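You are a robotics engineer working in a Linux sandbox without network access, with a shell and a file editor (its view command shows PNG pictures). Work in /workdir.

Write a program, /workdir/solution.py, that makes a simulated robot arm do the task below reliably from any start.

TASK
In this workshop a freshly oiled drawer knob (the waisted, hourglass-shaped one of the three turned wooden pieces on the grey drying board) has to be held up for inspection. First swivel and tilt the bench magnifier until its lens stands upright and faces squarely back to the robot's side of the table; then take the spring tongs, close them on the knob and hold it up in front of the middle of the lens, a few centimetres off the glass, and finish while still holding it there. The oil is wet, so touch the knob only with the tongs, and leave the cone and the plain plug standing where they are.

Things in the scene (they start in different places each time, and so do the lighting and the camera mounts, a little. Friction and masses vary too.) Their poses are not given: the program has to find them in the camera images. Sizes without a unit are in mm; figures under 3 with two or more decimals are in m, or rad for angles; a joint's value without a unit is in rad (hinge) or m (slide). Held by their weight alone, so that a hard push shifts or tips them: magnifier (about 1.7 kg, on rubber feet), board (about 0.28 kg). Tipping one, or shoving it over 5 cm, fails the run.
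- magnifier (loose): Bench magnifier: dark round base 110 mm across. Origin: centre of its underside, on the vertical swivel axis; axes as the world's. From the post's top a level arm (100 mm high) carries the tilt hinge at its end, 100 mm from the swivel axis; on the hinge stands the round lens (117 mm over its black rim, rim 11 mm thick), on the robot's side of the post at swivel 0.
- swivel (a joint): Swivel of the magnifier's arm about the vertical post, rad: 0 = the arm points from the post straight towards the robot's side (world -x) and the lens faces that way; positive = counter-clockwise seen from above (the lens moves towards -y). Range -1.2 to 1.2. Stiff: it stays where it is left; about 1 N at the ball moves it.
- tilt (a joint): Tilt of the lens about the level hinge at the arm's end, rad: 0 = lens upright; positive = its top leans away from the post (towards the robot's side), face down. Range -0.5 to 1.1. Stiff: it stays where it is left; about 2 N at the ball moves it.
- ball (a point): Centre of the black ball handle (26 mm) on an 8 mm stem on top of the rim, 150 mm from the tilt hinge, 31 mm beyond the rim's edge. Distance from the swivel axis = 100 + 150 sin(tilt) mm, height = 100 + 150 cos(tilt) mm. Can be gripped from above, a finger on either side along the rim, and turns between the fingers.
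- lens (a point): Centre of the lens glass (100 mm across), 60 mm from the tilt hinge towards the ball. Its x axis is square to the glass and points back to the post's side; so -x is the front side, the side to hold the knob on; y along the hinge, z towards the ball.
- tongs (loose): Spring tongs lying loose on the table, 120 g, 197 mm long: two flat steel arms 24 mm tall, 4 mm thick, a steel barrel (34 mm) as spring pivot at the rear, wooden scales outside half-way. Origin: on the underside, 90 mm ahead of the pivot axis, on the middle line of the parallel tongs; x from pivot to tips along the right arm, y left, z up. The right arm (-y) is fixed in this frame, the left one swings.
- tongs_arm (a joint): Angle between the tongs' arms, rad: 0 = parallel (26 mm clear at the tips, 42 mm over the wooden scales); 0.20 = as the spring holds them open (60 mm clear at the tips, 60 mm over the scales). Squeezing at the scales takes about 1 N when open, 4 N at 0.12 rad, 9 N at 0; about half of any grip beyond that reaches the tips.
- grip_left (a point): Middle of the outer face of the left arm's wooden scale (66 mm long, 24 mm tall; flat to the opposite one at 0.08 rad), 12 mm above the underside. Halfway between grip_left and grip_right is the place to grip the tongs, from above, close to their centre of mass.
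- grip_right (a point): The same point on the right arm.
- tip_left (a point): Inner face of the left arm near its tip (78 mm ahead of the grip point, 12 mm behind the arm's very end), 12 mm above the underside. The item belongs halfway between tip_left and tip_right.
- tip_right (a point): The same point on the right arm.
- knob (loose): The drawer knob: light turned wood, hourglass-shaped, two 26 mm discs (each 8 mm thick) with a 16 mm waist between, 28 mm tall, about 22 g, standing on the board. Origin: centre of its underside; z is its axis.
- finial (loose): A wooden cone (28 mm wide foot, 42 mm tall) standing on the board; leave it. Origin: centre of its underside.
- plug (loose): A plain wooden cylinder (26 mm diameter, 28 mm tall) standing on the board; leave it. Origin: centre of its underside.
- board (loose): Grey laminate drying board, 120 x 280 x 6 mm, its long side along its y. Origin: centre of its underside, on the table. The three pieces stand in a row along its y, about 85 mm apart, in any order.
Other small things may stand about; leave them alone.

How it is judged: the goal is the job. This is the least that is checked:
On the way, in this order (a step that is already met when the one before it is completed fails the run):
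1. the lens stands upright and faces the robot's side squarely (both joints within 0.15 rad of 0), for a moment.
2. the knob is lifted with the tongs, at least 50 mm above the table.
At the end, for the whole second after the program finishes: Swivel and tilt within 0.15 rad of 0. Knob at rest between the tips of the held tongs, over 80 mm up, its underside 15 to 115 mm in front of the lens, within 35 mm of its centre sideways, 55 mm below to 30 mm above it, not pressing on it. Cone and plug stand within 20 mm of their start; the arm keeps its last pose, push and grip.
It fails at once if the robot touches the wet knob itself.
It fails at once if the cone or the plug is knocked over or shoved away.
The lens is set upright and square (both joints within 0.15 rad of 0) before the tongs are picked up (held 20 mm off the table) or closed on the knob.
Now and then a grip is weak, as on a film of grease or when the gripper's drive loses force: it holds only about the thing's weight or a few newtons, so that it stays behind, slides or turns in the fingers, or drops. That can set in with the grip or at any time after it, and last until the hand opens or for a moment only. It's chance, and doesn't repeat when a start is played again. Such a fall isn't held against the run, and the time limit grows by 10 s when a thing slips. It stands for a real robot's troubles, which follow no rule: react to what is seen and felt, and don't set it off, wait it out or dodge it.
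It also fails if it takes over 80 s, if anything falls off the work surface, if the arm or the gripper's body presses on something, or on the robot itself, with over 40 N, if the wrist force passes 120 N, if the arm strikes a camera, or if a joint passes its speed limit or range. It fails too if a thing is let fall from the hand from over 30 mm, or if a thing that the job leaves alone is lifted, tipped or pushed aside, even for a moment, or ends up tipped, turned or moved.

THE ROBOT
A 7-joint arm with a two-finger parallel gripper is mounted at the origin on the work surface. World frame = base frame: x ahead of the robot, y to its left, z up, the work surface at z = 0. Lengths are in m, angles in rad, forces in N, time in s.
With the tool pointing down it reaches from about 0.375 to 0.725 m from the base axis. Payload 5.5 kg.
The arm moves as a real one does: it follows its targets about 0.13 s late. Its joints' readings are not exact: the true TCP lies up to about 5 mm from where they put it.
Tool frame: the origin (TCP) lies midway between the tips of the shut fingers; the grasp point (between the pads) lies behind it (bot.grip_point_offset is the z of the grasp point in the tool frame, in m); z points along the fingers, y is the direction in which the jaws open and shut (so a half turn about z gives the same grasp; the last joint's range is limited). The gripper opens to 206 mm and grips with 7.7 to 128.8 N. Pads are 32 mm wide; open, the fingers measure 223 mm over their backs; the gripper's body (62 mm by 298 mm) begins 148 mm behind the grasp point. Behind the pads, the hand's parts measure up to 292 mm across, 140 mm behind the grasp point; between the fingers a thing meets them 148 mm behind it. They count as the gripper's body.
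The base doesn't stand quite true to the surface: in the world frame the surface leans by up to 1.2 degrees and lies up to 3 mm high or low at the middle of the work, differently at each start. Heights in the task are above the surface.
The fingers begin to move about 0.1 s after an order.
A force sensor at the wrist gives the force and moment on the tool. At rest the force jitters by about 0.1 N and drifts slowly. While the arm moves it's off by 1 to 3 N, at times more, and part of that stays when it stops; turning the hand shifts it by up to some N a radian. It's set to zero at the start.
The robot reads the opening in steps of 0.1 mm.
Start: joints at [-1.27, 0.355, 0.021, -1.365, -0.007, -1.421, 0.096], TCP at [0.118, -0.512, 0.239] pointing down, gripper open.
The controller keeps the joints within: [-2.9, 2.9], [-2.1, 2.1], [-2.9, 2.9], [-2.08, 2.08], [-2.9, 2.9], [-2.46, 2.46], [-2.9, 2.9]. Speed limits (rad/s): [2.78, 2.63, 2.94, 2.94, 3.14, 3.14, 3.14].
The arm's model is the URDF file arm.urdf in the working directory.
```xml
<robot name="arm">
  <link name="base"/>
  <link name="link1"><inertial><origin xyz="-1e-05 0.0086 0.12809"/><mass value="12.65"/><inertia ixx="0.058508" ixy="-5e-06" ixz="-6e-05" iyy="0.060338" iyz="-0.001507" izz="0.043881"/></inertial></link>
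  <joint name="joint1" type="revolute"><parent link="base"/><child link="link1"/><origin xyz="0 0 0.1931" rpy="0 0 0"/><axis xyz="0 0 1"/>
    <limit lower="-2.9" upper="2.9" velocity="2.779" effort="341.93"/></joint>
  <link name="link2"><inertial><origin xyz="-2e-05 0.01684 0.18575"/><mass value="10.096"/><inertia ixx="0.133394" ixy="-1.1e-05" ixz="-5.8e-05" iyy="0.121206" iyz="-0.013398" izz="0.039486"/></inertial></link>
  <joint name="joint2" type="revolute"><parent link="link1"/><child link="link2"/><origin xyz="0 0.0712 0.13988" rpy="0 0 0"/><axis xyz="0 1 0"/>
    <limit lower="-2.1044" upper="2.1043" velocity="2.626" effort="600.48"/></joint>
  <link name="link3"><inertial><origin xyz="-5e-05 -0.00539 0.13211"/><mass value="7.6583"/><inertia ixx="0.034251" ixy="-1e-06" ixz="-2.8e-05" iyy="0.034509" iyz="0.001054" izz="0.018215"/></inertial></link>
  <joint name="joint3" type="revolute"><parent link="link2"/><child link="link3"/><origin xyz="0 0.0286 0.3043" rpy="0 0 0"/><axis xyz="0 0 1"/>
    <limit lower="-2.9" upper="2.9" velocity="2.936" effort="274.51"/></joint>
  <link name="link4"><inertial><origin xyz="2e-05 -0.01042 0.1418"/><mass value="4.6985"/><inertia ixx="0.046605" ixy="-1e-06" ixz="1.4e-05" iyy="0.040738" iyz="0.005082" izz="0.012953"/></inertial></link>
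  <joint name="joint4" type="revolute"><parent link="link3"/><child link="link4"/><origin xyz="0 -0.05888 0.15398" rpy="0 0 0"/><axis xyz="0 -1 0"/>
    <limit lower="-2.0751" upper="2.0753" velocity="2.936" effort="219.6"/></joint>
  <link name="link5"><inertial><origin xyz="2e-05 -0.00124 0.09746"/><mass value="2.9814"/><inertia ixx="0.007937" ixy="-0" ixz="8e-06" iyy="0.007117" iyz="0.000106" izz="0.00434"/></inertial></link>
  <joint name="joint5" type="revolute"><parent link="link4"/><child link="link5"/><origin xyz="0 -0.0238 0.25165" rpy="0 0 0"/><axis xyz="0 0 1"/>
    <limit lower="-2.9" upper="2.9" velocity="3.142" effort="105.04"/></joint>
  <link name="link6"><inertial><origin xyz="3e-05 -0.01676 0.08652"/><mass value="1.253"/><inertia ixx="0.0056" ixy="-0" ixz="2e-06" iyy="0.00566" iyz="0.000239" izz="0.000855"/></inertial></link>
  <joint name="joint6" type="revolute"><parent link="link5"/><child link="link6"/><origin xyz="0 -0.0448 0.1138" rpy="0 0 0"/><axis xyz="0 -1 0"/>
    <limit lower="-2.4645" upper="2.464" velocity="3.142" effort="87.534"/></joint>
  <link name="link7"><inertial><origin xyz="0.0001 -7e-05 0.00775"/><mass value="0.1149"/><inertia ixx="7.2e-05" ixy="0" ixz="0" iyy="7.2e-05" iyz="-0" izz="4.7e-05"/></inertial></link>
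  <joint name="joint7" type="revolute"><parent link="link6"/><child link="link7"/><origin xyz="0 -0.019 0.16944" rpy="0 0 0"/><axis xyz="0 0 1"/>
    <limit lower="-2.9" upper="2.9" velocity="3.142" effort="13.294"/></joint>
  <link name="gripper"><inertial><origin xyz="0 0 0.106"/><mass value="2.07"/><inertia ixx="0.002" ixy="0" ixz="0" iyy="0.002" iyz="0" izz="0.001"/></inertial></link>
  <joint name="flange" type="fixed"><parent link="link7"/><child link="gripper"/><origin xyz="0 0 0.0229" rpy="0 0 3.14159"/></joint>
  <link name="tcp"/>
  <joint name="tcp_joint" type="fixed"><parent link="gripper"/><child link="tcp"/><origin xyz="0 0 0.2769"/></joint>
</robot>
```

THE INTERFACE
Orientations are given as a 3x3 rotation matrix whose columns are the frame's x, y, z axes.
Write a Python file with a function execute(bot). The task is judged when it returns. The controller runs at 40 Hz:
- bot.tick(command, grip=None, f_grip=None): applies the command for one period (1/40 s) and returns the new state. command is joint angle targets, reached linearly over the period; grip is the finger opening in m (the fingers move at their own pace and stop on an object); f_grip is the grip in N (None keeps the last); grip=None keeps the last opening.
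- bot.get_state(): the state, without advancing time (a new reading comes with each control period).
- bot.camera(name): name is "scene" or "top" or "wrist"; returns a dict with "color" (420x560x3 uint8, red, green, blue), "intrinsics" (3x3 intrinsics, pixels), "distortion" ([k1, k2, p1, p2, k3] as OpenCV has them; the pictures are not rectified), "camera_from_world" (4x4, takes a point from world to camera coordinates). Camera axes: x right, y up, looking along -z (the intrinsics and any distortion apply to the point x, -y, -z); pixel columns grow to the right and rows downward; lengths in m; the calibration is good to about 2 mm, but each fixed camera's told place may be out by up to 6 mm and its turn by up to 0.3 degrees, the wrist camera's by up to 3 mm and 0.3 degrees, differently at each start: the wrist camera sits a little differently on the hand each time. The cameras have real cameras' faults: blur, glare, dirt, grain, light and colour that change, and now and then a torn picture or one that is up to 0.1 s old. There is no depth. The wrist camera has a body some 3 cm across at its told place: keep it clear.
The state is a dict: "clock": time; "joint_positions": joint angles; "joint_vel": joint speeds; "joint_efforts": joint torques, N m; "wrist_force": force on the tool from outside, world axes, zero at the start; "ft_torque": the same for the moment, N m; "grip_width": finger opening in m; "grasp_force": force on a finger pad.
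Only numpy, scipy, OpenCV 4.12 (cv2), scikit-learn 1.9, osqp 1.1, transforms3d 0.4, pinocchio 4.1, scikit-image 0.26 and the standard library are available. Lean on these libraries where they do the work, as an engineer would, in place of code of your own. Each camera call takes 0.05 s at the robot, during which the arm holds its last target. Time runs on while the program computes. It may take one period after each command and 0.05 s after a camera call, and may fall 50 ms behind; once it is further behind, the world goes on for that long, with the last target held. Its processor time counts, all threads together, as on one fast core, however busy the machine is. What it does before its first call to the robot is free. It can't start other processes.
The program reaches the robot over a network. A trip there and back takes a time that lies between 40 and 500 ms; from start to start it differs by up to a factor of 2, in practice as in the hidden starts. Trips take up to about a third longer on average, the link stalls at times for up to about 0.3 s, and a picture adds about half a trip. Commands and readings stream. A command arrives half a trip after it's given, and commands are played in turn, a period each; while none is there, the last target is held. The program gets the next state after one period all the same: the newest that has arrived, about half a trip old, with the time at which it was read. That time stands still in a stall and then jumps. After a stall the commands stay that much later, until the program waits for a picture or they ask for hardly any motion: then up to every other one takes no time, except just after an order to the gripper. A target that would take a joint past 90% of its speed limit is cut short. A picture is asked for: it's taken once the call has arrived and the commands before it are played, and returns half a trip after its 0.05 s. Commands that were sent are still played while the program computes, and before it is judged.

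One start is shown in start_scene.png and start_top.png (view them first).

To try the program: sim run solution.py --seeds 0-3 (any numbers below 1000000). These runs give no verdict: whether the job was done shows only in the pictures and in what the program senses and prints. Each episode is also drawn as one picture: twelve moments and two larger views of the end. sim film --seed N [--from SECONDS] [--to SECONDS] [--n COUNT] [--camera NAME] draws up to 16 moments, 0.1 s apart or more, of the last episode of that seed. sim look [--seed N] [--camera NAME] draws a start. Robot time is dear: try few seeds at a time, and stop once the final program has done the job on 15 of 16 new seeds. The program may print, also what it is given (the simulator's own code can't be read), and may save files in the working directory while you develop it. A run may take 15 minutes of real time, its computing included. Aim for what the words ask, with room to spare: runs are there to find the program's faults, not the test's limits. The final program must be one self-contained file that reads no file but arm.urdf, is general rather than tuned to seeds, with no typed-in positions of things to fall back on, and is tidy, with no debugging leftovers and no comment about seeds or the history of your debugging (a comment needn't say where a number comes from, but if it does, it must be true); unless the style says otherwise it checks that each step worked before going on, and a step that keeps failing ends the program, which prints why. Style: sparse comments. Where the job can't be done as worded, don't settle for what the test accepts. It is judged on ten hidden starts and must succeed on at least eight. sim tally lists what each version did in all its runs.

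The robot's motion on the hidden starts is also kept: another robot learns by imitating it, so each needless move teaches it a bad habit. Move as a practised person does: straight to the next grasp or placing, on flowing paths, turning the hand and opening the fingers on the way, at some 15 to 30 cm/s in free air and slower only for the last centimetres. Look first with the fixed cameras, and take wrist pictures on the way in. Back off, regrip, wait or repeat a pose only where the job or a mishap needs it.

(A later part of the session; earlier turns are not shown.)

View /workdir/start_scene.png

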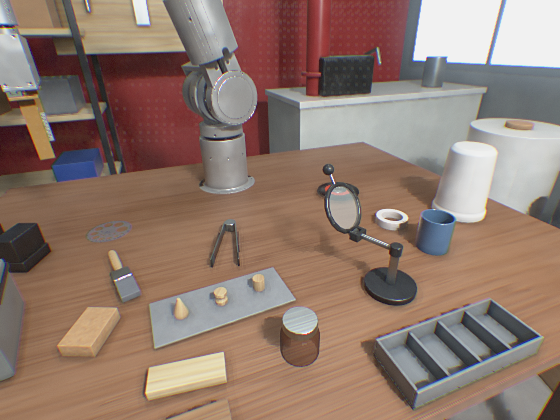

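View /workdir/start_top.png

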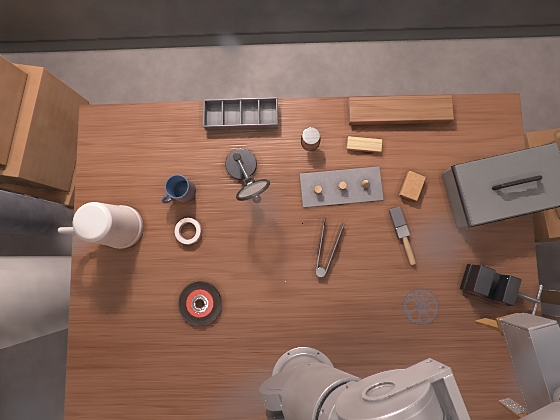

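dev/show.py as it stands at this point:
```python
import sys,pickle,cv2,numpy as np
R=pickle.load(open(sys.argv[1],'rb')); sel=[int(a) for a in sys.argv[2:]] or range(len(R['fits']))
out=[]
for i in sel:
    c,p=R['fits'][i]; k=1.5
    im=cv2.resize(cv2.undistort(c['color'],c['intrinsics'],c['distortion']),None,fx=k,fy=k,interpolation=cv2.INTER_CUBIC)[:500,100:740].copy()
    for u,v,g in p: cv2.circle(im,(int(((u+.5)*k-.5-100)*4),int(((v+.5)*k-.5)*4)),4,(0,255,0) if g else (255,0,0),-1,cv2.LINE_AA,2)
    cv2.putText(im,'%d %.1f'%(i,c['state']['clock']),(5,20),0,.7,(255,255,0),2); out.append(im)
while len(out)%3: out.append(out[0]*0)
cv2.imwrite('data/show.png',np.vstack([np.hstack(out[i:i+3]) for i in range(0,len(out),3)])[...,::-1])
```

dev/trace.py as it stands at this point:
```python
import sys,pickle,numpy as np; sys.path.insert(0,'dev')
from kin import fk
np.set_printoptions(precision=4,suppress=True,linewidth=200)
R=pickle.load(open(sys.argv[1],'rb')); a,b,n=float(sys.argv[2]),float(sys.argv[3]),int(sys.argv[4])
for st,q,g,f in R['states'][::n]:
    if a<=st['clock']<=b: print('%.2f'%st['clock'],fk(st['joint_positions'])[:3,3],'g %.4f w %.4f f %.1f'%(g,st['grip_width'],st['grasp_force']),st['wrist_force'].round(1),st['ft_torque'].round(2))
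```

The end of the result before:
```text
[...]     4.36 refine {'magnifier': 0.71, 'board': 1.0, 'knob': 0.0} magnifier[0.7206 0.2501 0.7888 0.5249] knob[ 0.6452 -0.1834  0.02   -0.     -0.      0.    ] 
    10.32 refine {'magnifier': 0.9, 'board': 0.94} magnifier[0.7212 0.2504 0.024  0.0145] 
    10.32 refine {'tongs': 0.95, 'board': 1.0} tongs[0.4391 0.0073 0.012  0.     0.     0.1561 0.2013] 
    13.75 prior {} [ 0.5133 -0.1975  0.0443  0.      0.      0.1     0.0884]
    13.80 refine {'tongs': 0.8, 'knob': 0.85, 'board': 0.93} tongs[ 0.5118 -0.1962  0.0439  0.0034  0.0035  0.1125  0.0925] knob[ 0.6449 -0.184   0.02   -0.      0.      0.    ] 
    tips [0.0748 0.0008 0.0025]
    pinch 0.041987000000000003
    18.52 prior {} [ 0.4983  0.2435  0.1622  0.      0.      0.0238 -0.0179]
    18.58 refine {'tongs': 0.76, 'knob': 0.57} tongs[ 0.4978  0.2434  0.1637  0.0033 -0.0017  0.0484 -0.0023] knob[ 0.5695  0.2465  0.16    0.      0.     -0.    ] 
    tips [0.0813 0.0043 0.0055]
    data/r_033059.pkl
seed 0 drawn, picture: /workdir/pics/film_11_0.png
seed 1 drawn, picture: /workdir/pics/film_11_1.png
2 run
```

View /workdir/pics/film_11_1.png

```bash
cd /workdir; python3 dev/show.py data/r_033059.pkl 2 3 4 5 6 7 8; python3 dev/trace.py data/r_033059.pkl 4 20 5;  python3 dev/trace.py data/r_010726.pkl 4 9 5
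```

View /workdir/data/show.png

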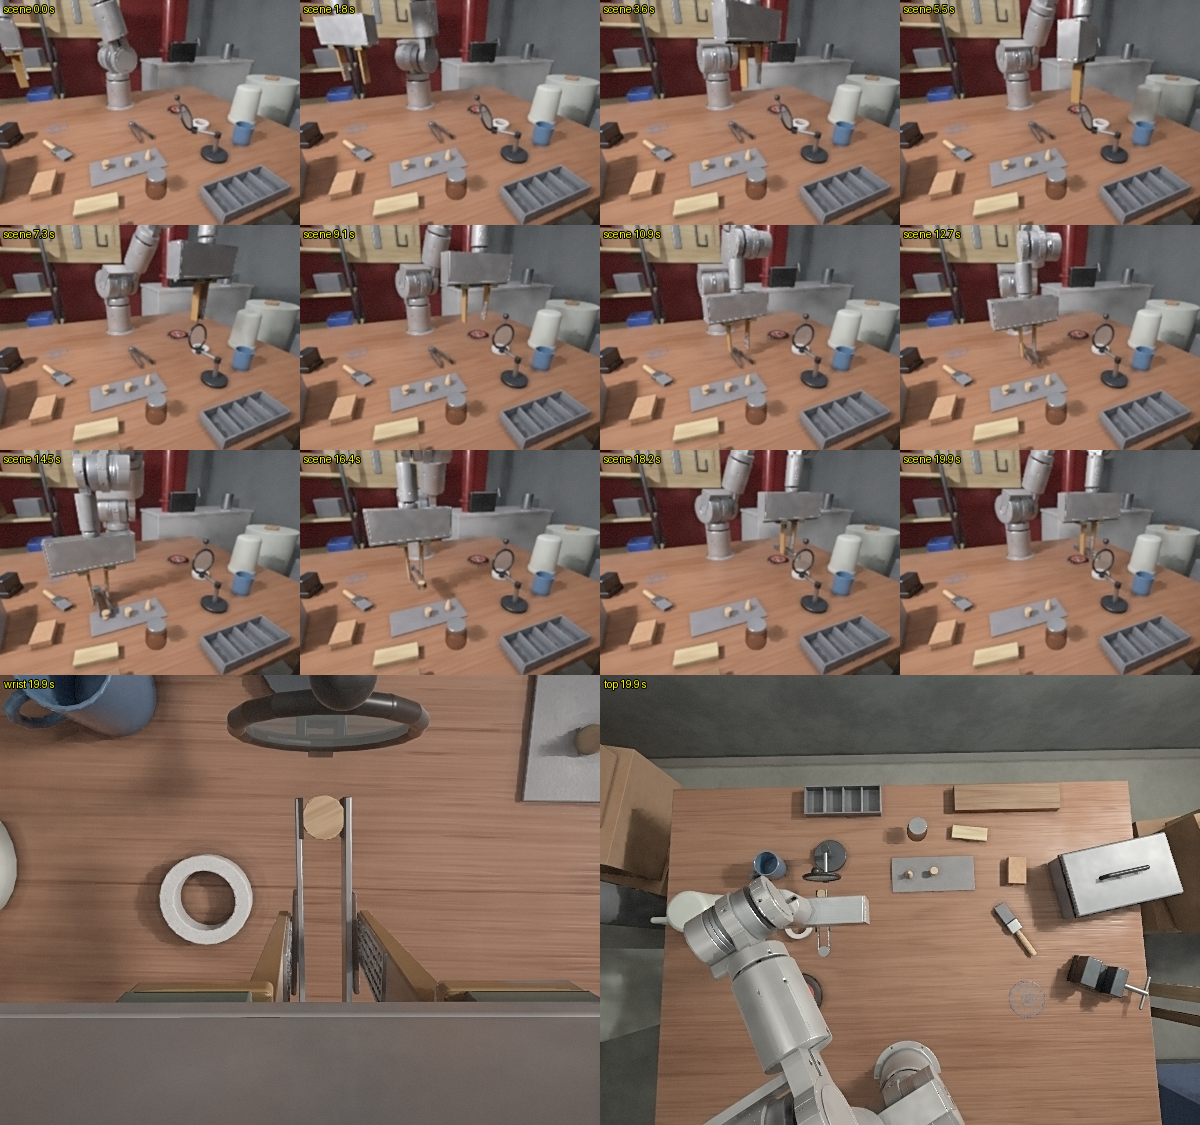

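```text
4.06 [0.5938 0.1238 0.2686] g 0.0700 w 0.0701 f 0.0 [ 1.4  2.4 -0. ] [ 0.15 -0.1   0.01]
4.17 [0.5988 0.1303 0.2676] g 0.0700 w 0.0701 f 0.0 [0.7 1.8 0.1] [ 0.13 -0.07  0.01]
4.47 [0.5982 0.1291 0.2665] g 0.0643 w 0.0701 f 0.0 [-0.2  0.6  0. ] [0.01 0.01 0.01]
4.60 [0.5988 0.1292 0.2659] g 0.0586 w 0.0681 f 0.0 [ 0.1  0.6 -0.3] [0.01 0.   0.01]
4.72 [0.6007 0.1285 0.2626] g 0.0529 w 0.0628 f 0.0 [0.2 0.9 2.7] [ 0.05 -0.02  0.01]
4.85 [0.6012 0.1255 0.2474] g 0.0500 w 0.0571 f 0.0 [0.9 0.8 0. ] [ 0.01 -0.07  0.01]
4.97 [0.5979 0.1223 0.2316] g 0.0500 w 0.0518 f 0.0 [-0.7  0.1 -0.7] [-0.02  0.04  0.02]
5.10 [0.5992 0.1219 0.2229] g 0.0500 w 0.0501 f 0.0 [-0.1  1.  -0.6] [ 0.02 -0.01  0.01]
5.22 [0.6009 0.1221 0.2186] g 0.0465 w 0.0500 f 0.0 [0.2 1.  0. ] [ 0.02 -0.02  0.01]
5.35 [0.6008 0.1221 0.2161] g 0.0290 w 0.0500 f 0.0 [-0.1  0.5 -0.2] [ 0.01 -0.    0.01]
5.48 [0.6009 0.1221 0.2157] g 0.0150 w 0.0416 f 0.0 [-0.   0.7  0. ] [ 0.01 -0.01  0.01]
5.61 [0.601  0.1221 0.2157] g 0.0150 w 0.0252 f 16.9 [-2.   1.1  1.2] [-0.12  0.34 -0.04]
5.72 [0.601  0.1221 0.2157] g 0.0150 w 0.0250 f 15.0 [-0.8 -0.8  1.5] [-0.42  0.17 -0.03]
5.85 [0.6009 0.1221 0.2155] g 0.0150 w 0.0250 f 15.0 [ 0.2 -0.7  2.2] [-0.39 -0.11 -0.04]
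5.98 [0.6008 0.1221 0.2155] g 0.0150 w 0.0250 f 15.0 [-0.8 -0.1  2.7] [-0.16  0.08  0.14]
6.10 [0.6003 0.124  0.2155] g 0.0150 w 0.0250 f 15.0 [-8.2 -7.4 16.1] [-2.23  2.38  0.25]
6.22 [0.5962 0.1306 0.2158] g 0.0150 w 0.0250 f 15.0 [-12.3 -11.   26. ] [-3.45  3.46  0.06]
6.36 [0.5935 0.1412 0.2184] g 0.0150 w 0.0250 f 15.0 [-11.2  -9.   23.3] [-2.87  3.17  0.04]
6.48 [0.5943 0.1524 0.2224] g 0.0150 w 0.0250 f 15.0 [-4.  -3.3  6.1] [-1.12  1.15  0.03]
6.61 [0.5944 0.1628 0.2247] g 0.0150 w 0.0250 f 15.0 [-4.1 -3.2  6.3] [-1.14  1.14 -0.01]
6.72 [0.5946 0.172  0.2264] g 0.0150 w 0.0250 f 15.0 [-4.9 -3.6  9.4] [-1.08  1.35  0.01]
6.86 [0.5961 0.1825 0.2283] g 0.0150 w 0.0250 f 15.0 [-4.2 -2.1  9. ] [-0.96  1.28  0.01]
6.97 [0.5981 0.1915 0.2297] g 0.0150 w 0.0250 f 15.0 [-4.6 -2.4  9.8] [-0.95  1.25 -0.  ]
7.11 [0.601  0.2014 0.2312] g 0.0150 w 0.0250 f 15.0 [-4.2 -1.6 10.2] [-0.86  1.2   0.  ]
7.22 [0.6043 0.2098 0.2322] g 0.0150 w 0.0250 f 15.0 [-3.8 -2.4  9.3] [-0.78  1.11 -0.01]
7.36 [0.6087 0.2189 0.2332] g 0.0150 w 0.0250 f 15.0 [-4.1 -1.9 10.3] [-0.68  1.03  0.  ]
7.47 [0.6132 0.2264 0.2338] g 0.0150 w 0.0250 f 15.0 [-2.9 -1.6 10.8] [-0.6   0.93  0.02]
7.61 [0.6187 0.234  0.2342] g 0.0150 w 0.0250 f 15.0 [-2.6 -1.3 10.2] [-0.55  0.81  0.01]
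7.72 [0.6227 0.2387 0.2343] g 0.0150 w 0.0250 f 15.0 [-1.9 -1.2 11.6] [-0.48  0.72  0.  ]
7.86 [0.6252 0.2415 0.2343] g 0.0150 w 0.0250 f 15.0 [-2.1 -0.8 11.8] [-0.4   0.7   0.02]
7.98 [0.6264 0.2428 0.2343] g 0.0600 w 0.0250 f 15.0 [-1.9 -0.8 12. ] [-0.36  0.68  0.03]
8.11 [0.6266 0.243  0.2343] g 0.0600 w 0.0250 f 15.0 [-1.7 -0.9 11.1] [-0.38  0.6   0.02]
8.22 [0.6265 0.243  0.2341] g 0.0635 w 0.0371 f 0.0 [ 0.2  0.1 -0.1] [ 0.   -0.01  0.01]
8.35 [0.625  0.2436 0.234 ] g 0.0694 w 0.0578 f 0.0 [-0.1  0.2  0.2] [0.01 0.01 0.  ]
8.48 [0.6225 0.2452 0.2338] g 0.0753 w 0.0650 f 0.0 [ 2.1  1.3 -0.4] [ 0.09 -0.19  0.01]
8.61 [0.6119 0.2436 0.234 ] g 0.0812 w 0.0709 f 0.0 [ 2.   2.4 -0.4] [ 0.18 -0.19  0.01]
8.72 [0.5922 0.2349 0.2335] g 0.0871 w 0.0764 f 0.0 [1.3 2.  0.4] [ 0.21 -0.11  0.01]
8.85 [0.5645 0.2156 0.2291] g 0.0929 w 0.0823 f 0.0 [-0.   1.2  0.8] [0.18 0.03 0.01]
8.98 [0.5382 0.1856 0.2196] g 0.0988 w 0.0886 f 0.0 [-0.6  0.3  0.4] [0.05 0.06 0.  ]
9.10 [0.5198 0.158  0.2087] g 0.1000 w 0.0940 f 0.0 [-0.3  0.2  0.3] [0.05 0.01 0.01]
9.23 [0.501  0.1263 0.1938] g 0.1000 w 0.0993 f 0.0 [0.4 0.5 0.8] [0.04 0.01 0.01]
9.36 [0.4846 0.0971 0.1779] g 0.1000 w 0.0999 f 0.0 [-0.3 -0.   0.3] [0.03 0.01 0.  ]
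9.47 [0.4706 0.0702 0.1611] g 0.1000 w 0.0999 f 0.0 [-0.5  0.4  0.1] [0.02 0.01 0.01]
9.60 [0.4573 0.0426 0.1405] g 0.1000 w 0.0999 f 0.0 [-0.5  0.5  0.8] [-0.04  0.02  0.01]
9.72 [0.4462 0.0201 0.1184] g 0.1000 w 0.0999 f 0.0 [-0.4 -1.5 -0.9] [-0.15  0.08  0.02]
9.86 [0.4403 0.008  0.0996] g 0.1000 w 0.0999 f 0.0 [-0.3 -1.  -0.7] [-0.13  0.06  0.01]
9.97 [0.4399 0.0064 0.0903] g 0.1000 w 0.0999 f 0.0 [-0.3  0.1 -1.4] [-0.04  0.03  0.01]
10.46 [0.4431 0.0067 0.0883] g 0.0951 w 0.0999 f 0.0 [0.2 0.6 0.2] [ 0.01 -0.01  0.01]
10.57 [0.4429 0.0065 0.0879] g 0.0902 w 0.0984 f 0.0 [-0.1  0.5  0.5] [0.01 0.03 0.01]
10.70 [0.4444 0.0067 0.0831] g 0.0854 w 0.0939 f 0.0 [0.1 0.4 2.3] [ 0.01 -0.    0.01]
10.83 [0.4442 0.0069 0.0655] g 0.0805 w 0.0887 f 0.0 [-0.2  1.4  1.1] [ 0.01 -0.03  0.01]
10.95 [0.4414 0.0068 0.0446] g 0.0800 w 0.0845 f 0.0 [0.5 1.  0.2] [-0.01  0.01  0.01]
11.07 [0.439  0.0068 0.0263] g 0.0800 w 0.0806 f 0.0 [-0.7  0.5 -0.4] [0.01 0.01 0.01]
11.20 [0.4395 0.007  0.0159] g 0.0800 w 0.0800 f 0.0 [-0.1  0.6 -0.3] [0.   0.   0.01]
11.33 [0.4416 0.0068 0.0107] g 0.0800 w 0.0800 f 0.0 [ 0.3  0.9 -0. ] [ 0.01 -0.03  0.01]
11.46 [0.4419 0.0064 0.0081] g 0.0700 w 0.0800 f 0.0 [ 0.2  0.5 -0.2] [ 0.01 -0.01  0.01]
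11.57 [0.4418 0.0062 0.0074] g 0.0600 w 0.0772 f 0.0 [ 0.1  0.3 -0.1] [-0.03  0.    0.01]
11.71 [0.442  0.0061 0.0074] g 0.0500 w 0.0674 f 0.0 [0.2 0.5 0. ] [ 0.02 -0.    0.01]
11.82 [0.4421 0.006  0.0074] g 0.0500 w 0.0581 f 2.3 [ 0.3  0.3 -0. ] [-0.02 -0.05 -0.  ]
11.95 [0.4421 0.006  0.0074] g 0.0500 w 0.0509 f 6.6 [0.9 0.  9.6] [-0.19 -0.18 -0.02]
12.08 [0.4422 0.0059 0.0073] g 0.0500 w 0.0502 f 7.3 [ 1.   0.7 12.8] [ 0.1  -0.21 -0.02]
12.21 [0.4422 0.0059 0.0073] g 0.0500 w 0.0502 f 7.5 [ 0.9  0.9 12.8] [ 0.12 -0.21 -0.01]
12.33 [0.4418 0.0057 0.0074] g 0.0500 w 0.0501 f 5.5 [ 2.2  1.3 -1.7] [ 0.16 -0.27  0.01]
12.44 [0.4368 0.0007 0.0121] g 0.0500 w 0.0501 f 5.4 [-1.8  2.2 -2.7] [0.24 0.24 0.  ]
12.57 [ 0.4455 -0.0184  0.0268] g 0.0500 w 0.0501 f 5.4 [0.2 2.7 0.1] [ 0.26 -0.01  0.01]
12.71 [ 0.4583 -0.0521  0.0389] g 0.0500 w 0.0501 f 5.5 [-0.1  0.5  0.9] [ 0.08 -0.03  0.01]
12.83 [ 0.4693 -0.0888  0.0454] g 0.0500 w 0.0501 f 5.5 [ 0.3  0.6 -0.2] [0.01 0.01 0.01]
12.96 [ 0.4799 -0.125   0.0473] g 0.0500 w 0.0501 f 5.5 [ 0.2  1.  -0. ] [-0.01  0.04  0.01]
13.07 [ 0.4911 -0.1573  0.0472] g 0.0500 w 0.0501 f 5.5 [-0.1  0.3 -0.8] [-0.09  0.03  0.01]
13.21 [ 0.5047 -0.1867  0.0454] g 0.0500 w 0.0501 f 5.5 [ 0.8 -1.3 -0.2] [-0.24 -0.03  0.01]
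13.33 [ 0.5149 -0.2001  0.0424] g 0.0500 w 0.0501 f 5.5 [ 1.6 -1.6 -1.3] [-0.25 -0.13  0.01]
13.85 [ 0.5164 -0.1985  0.0396] g 0.0500 w 0.0501 f 5.5 [ 0.2  0.6 -1.3] [0.01 0.   0.01]
13.97 [ 0.5164 -0.1984  0.0396] g 0.0500 w 0.0501 f 5.5 [ 0.4  0.4 -0.8] [ 0.01 -0.03  0.01]
14.08 [ 0.5165 -0.1982  0.0385] g 0.0500 w 0.0501 f 5.5 [-0.5  0.5 -0.7] [0.01 0.09 0.01]
14.22 [ 0.5231 -0.1979  0.0341] g 0.0500 w 0.0501 f 5.5 [-1.3  0.2 -0.4] [0.   0.14 0.01]
14.35 [ 0.5382 -0.1979  0.0264] g 0.0500 w 0.0501 f 5.5 [ 0.1  0.2 -0.9] [-0.01 -0.02  0.01]
14.47 [ 0.5518 -0.1967  0.0201] g 0.0500 w 0.0501 f 5.5 [ 0.2  1.2 -1.9] [ 0.01 -0.07  0.01]
14.58 [ 0.561  -0.1957  0.0173] g 0.0500 w 0.0501 f 5.5 [ 0.5  0.9 -1.7] [ 0.02 -0.09  0.01]
14.72 [ 0.5681 -0.195   0.0164] g 0.0500 w 0.0501 f 5.5 [ 0.3  0.5 -1.2] [ 0.01 -0.05  0.01]
14.85 [ 0.5712 -0.1948  0.0163] g 0.0500 w 0.0501 f 5.5 [ 0.4  0.6 -0.9] [ 0.01 -0.04  0.01]
14.97 [ 0.572  -0.1949  0.0163] g 0.0454 w 0.0501 f 5.5 [ 0.2  0.4 -1.1] [ 0.01 -0.03  0.01]
15.10 [ 0.5719 -0.1948  0.0163] g 0.0407 w 0.0486 f 6.1 [ 0.   0.4 -1.1] [ 0.01 -0.    0.01]
15.22 [ 0.5719 -0.1948  0.0163] g 0.0360 w 0.0444 f 9.2 [-0.   0.5 -1.2] [ 0.01 -0.01  0.01]
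15.34 [ 0.5718 -0.1948  0.0162] g 0.0360 w 0.0420 f 29.9 [ 0.1  0.5 -1.2] [ 0.   -0.03  0.01]
15.47 [ 0.5719 -0.1948  0.016 ] g 0.0360 w 0.0420 f 29.9 [-0.1  0.4 -0.5] [0.02 0.02 0.01]
15.53 [ 0.572  -0.1949  0.016 ] g 0.0360 w 0.0420 f 29.9 [-0.1  0.5 -0.6] [0.01 0.01 0.01]
15.72 [ 0.5704 -0.1945  0.0167] g 0.0360 w 0.0420 f 29.9 [ 0.5  0.3 -2.1] [-0.01 -0.06  0.01]
15.85 [ 0.5677 -0.1931  0.0236] g 0.0360 w 0.0420 f 29.9 [ 0.1 -0.2 -3.9] [-0.08 -0.01  0.01]
15.97 [ 0.5664 -0.1885  0.0438] g 0.0360 w 0.0420 f 29.9 [ 0.2 -1.2 -1.6] [-0.13 -0.01  0.01]
16.10 [ 0.5636 -0.1754  0.0711] g 0.0360 w 0.0420 f 29.9 [ 0.5 -1.1 -0.6] [-0.1 -0.1  0. ]
16.22 [ 0.5537 -0.1574  0.0876] g 0.0360 w 0.0420 f 29.9 [-0.6 -0.1 -1.2] [-0.03  0.04  0.01]
16.34 [ 0.5429 -0.1355  0.1007] g 0.0360 w 0.0420 f 29.9 [-0.4  0.2 -0.9] [-0.    0.06  0.01]
16.47 [ 0.5339 -0.1121  0.1118] g 0.0360 w 0.0420 f 29.9 [-0.1  0.3 -2. ] [0.01 0.04 0.01]
16.60 [ 0.5254 -0.0859  0.1216] g 0.0360 w 0.0420 f 29.9 [-0.1  0.2 -1.6] [0.01 0.04 0.  ]
16.72 [ 0.5189 -0.062   0.1286] g 0.0360 w 0.0420 f 29.9 [-0.2  0.5 -1.4] [0.02 0.04 0.01]
16.85 [ 0.5126 -0.0339  0.1353] g 0.0360 w 0.0420 f 29.9 [ 0.4  0.2 -1.8] [0.01 0.05 0.01]
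16.97 [ 0.5081 -0.009   0.1403] g 0.0360 w 0.0420 f 29.9 [-0.2 -0.3 -0.2] [ 0.02  0.05 -0.  ]
17.10 [0.5039 0.0199 0.1449] g 0.0360 w 0.0420 f 29.9 [-0.1  0.6 -1.5] [0.03 0.04 0.01]
17.23 [0.4994 0.0469 0.1476] g 0.0360 w 0.0420 f 29.9 [ 0.5  0.6 -2. ] [ 0.05 -0.01  0.01]
17.35 [0.4948 0.0737 0.1495] g 0.0360 w 0.0420 f 29.9 [-0.5 -0.1 -2.9] [0.02 0.1  0.01]
17.47 [0.4947 0.0996 0.154 ] g 0.0360 w 0.0420 f 29.9 [ 0.4  0.2 -1.2] [0.02 0.05 0.  ]
17.60 [0.4951 0.1293 0.1576] g 0.0360 w 0.0420 f 29.9 [-0.3  0.4 -1. ] [0.03 0.04 0.01]
17.72 [0.4952 0.1551 0.1587] g 0.0360 w 0.0420 f 29.9 [ 0.6  1.  -1.6] [0.02 0.06 0.01]
17.84 [0.4961 0.1827 0.1595] g 0.0360 w 0.0420 f 29.9 [ 0.2  0.7 -1.3] [0.03 0.05 0.  ]
17.97 [0.4977 0.2099 0.1602] g 0.0360 w 0.0420 f 29.9 [ 0.6  1.3 -1.4] [0.12 0.05 0.  ]
18.09 [0.4998 0.2313 0.1597] g 0.0360 w 0.0420 f 29.9 [ 0.9  2.1 -1. ] [0.28 0.02 0.01]
4.03 [0.5431 0.1122 0.2555] g 0.0700 w 0.0701 f 0.0 [-0.1  0.9 -0.1] [ 0.11 -0.03  0.01]
4.35 [0.5435 0.1116 0.2549] g 0.0643 w 0.0701 f 0.0 [-0.7 -0.5 -0.1] [-0.    0.03 -0.  ]
4.47 [0.544  0.1117 0.2545] g 0.0586 w 0.0688 f 0.0 [-0.8 -0.3 -0.5] [-0.01  0.04  0.01]
4.60 [0.545  0.1119 0.2522] g 0.0529 w 0.0636 f 0.0 [-0.8 -0.   1.8] [0.02 0.07 0.01]
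4.73 [0.5457 0.1109 0.2377] g 0.0500 w 0.0578 f 0.0 [ 0.2 -0.6  0.9] [ 0.02 -0.02  0.  ]
4.86 [0.5418 0.1085 0.2201] g 0.0500 w 0.0523 f 0.0 [-0.9 -1.  -1.3] [-0.03  0.07  0.01]
4.97 [0.5419 0.1078 0.2101] g 0.0500 w 0.0502 f 0.0 [-0.8 -0.8 -0.9] [-0.01  0.04  0.  ]
5.11 [0.5441 0.1081 0.2048] g 0.0465 w 0.0500 f 0.0 [-0.8 -0.5 -0.3] [0.   0.   0.01]
5.23 [0.5445 0.1082 0.2021] g 0.0290 w 0.0500 f 0.0 [-0.6 -0.6 -0.1] [-0.    0.02  0.01]
5.35 [0.5443 0.1081 0.2013] g 0.0150 w 0.0446 f 0.0 [-0.6 -0.3  0.2] [-0.01  0.02  0.01]
5.47 [0.5445 0.1081 0.2013] g 0.0150 w 0.0283 f 0.0 [-0.6 -0.5 -0. ] [-0.01  0.02  0.  ]
5.60 [0.5445 0.1081 0.2012] g 0.0150 w 0.0250 f 15.0 [-1.  -0.2  0.1] [0.09 0.11 0.01]
5.73 [0.5444 0.1081 0.2012] g 0.0150 w 0.0250 f 15.0 [ 0.6  0.2 -0. ] [ 0.19 -0.29  0.01]
5.85 [0.5444 0.1081 0.201 ] g 0.0150 w 0.0250 f 15.0 [-1.4 -0.5  2.3] [0.01 0.25 0.04]
5.98 [0.5446 0.1088 0.2016] g 0.0150 w 0.0250 f 15.0 [-4.1 -2.  -1. ] [-0.21  0.94  0.36]
6.10 [0.5487 0.1158 0.2069] g 0.0150 w 0.0250 f 15.0 [-4.9 -2.1  1.5] [-0.49  1.27  0.2 ]
6.22 [0.5555 0.1257 0.214 ] g 0.0150 w 0.0250 f 15.0 [-5.3 -3.6  2.7] [-0.74  1.28 -0.01]
6.36 [0.5626 0.1361 0.2201] g 0.0150 w 0.0250 f 15.0 [-4.3 -2.6  1.6] [-0.61  1.06 -0.  ]
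6.47 [0.5695 0.1446 0.2248] g 0.0150 w 0.0250 f 15.0 [-4.3 -2.2  1.4] [-0.56  0.97  0.01]
6.60 [0.5779 0.1532 0.2293] g 0.0150 w 0.0250 f 15.0 [-3.6 -2.3  0.4] [-0.49  0.82  0.01]
6.72 [0.5871 0.1611 0.2331] g 0.0150 w 0.0250 f 15.0 [-2.8 -2.   0.2] [-0.46  0.75  0.01]
6.84 [0.5962 0.168  0.2359] g 0.0150 w 0.0250 f 15.0 [-2.7 -2.  -0. ] [-0.43  0.71  0.01]
6.97 [0.6074 0.1749 0.2384] g 0.0150 w 0.0250 f 15.0 [-2.8 -1.6 -0.2] [-0.42  0.68  0.01]
7.10 [0.6177 0.1802 0.2397] g 0.0150 w 0.0250 f 15.0 [-2.3 -1.3  0.8] [-0.44  0.67 -0.  ]
7.23 [0.6251 0.1835 0.2401] g 0.0150 w 0.0250 f 15.0 [-2.1 -1.4  0.8] [-0.44  0.63  0.01]
7.36 [0.6276 0.1859 0.2405] g 0.0150 w 0.0250 f 15.0 [-2.4 -2.2 -2.1] [-0.57  0.63 -0.04]
7.47 [0.6287 0.1879 0.2412] g 0.0600 w 0.0250 f 15.0 [-1.6 -1.7 -4.2] [-0.5   0.37 -0.04]
7.60 [0.6288 0.189  0.2415] g 0.0600 w 0.0250 f 15.0 [ 0.2 -0.8 -8.5] [-0.17 -0.18 -0.09]
7.72 [0.6286 0.1893 0.2418] g 0.0658 w 0.0446 f 0.0 [-0.7 -0.1 -0.1] [ 0.03  0.03 -0.  ]
7.85 [0.6288 0.1895 0.2421] g 0.0716 w 0.0599 f 0.0 [-0.5 -0.3 -0.2] [-0.    0.03  0.01]
7.98 [0.6247 0.1889 0.2415] g 0.0774 w 0.0664 f 0.0 [ 0.2 -0.1 -0.2] [ 0.04 -0.1   0.01]
8.09 [0.6139 0.1858 0.2415] g 0.0832 w 0.0715 f 0.0 [1.  1.3 0.4] [ 0.15 -0.18  0.  ]
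8.23 [0.5876 0.1735 0.24  ] g 0.0890 w 0.0780 f 0.0 [-0.3  2.1  1.2] [ 0.24 -0.02  0.01]
8.36 [0.5612 0.1493 0.2336] g 0.0948 w 0.0839 f 0.0 [-1.5 -0.7  0.7] [0.11 0.07 0.01]
8.47 [0.5403 0.1216 0.224 ] g 0.1000 w 0.0893 f 0.0 [-1.8 -0.3  0.8] [0.03 0.07 0.01]
8.60 [0.5219 0.0913 0.2114] g 0.1000 w 0.0951 f 0.0 [-0.5 -0.6  0. ] [ 0.02  0.02 -0.  ]
8.73 [0.5042 0.0591 0.1956] g 0.1000 w 0.0996 f 0.0 [ 0.  -0.   0.8] [ 0.03  0.02 -0.  ]
8.86 [0.489  0.0292 0.179 ] g 0.1000 w 0.0999 f 0.0 [-1.3 -0.2 -0.7] [0.02 0.02 0.01]
8.97 [0.4761 0.002  0.1615] g 0.1000 w 0.0999 f 0.0 [-0.9 -1.   1.3] [0.01 0.03 0.  ]
```

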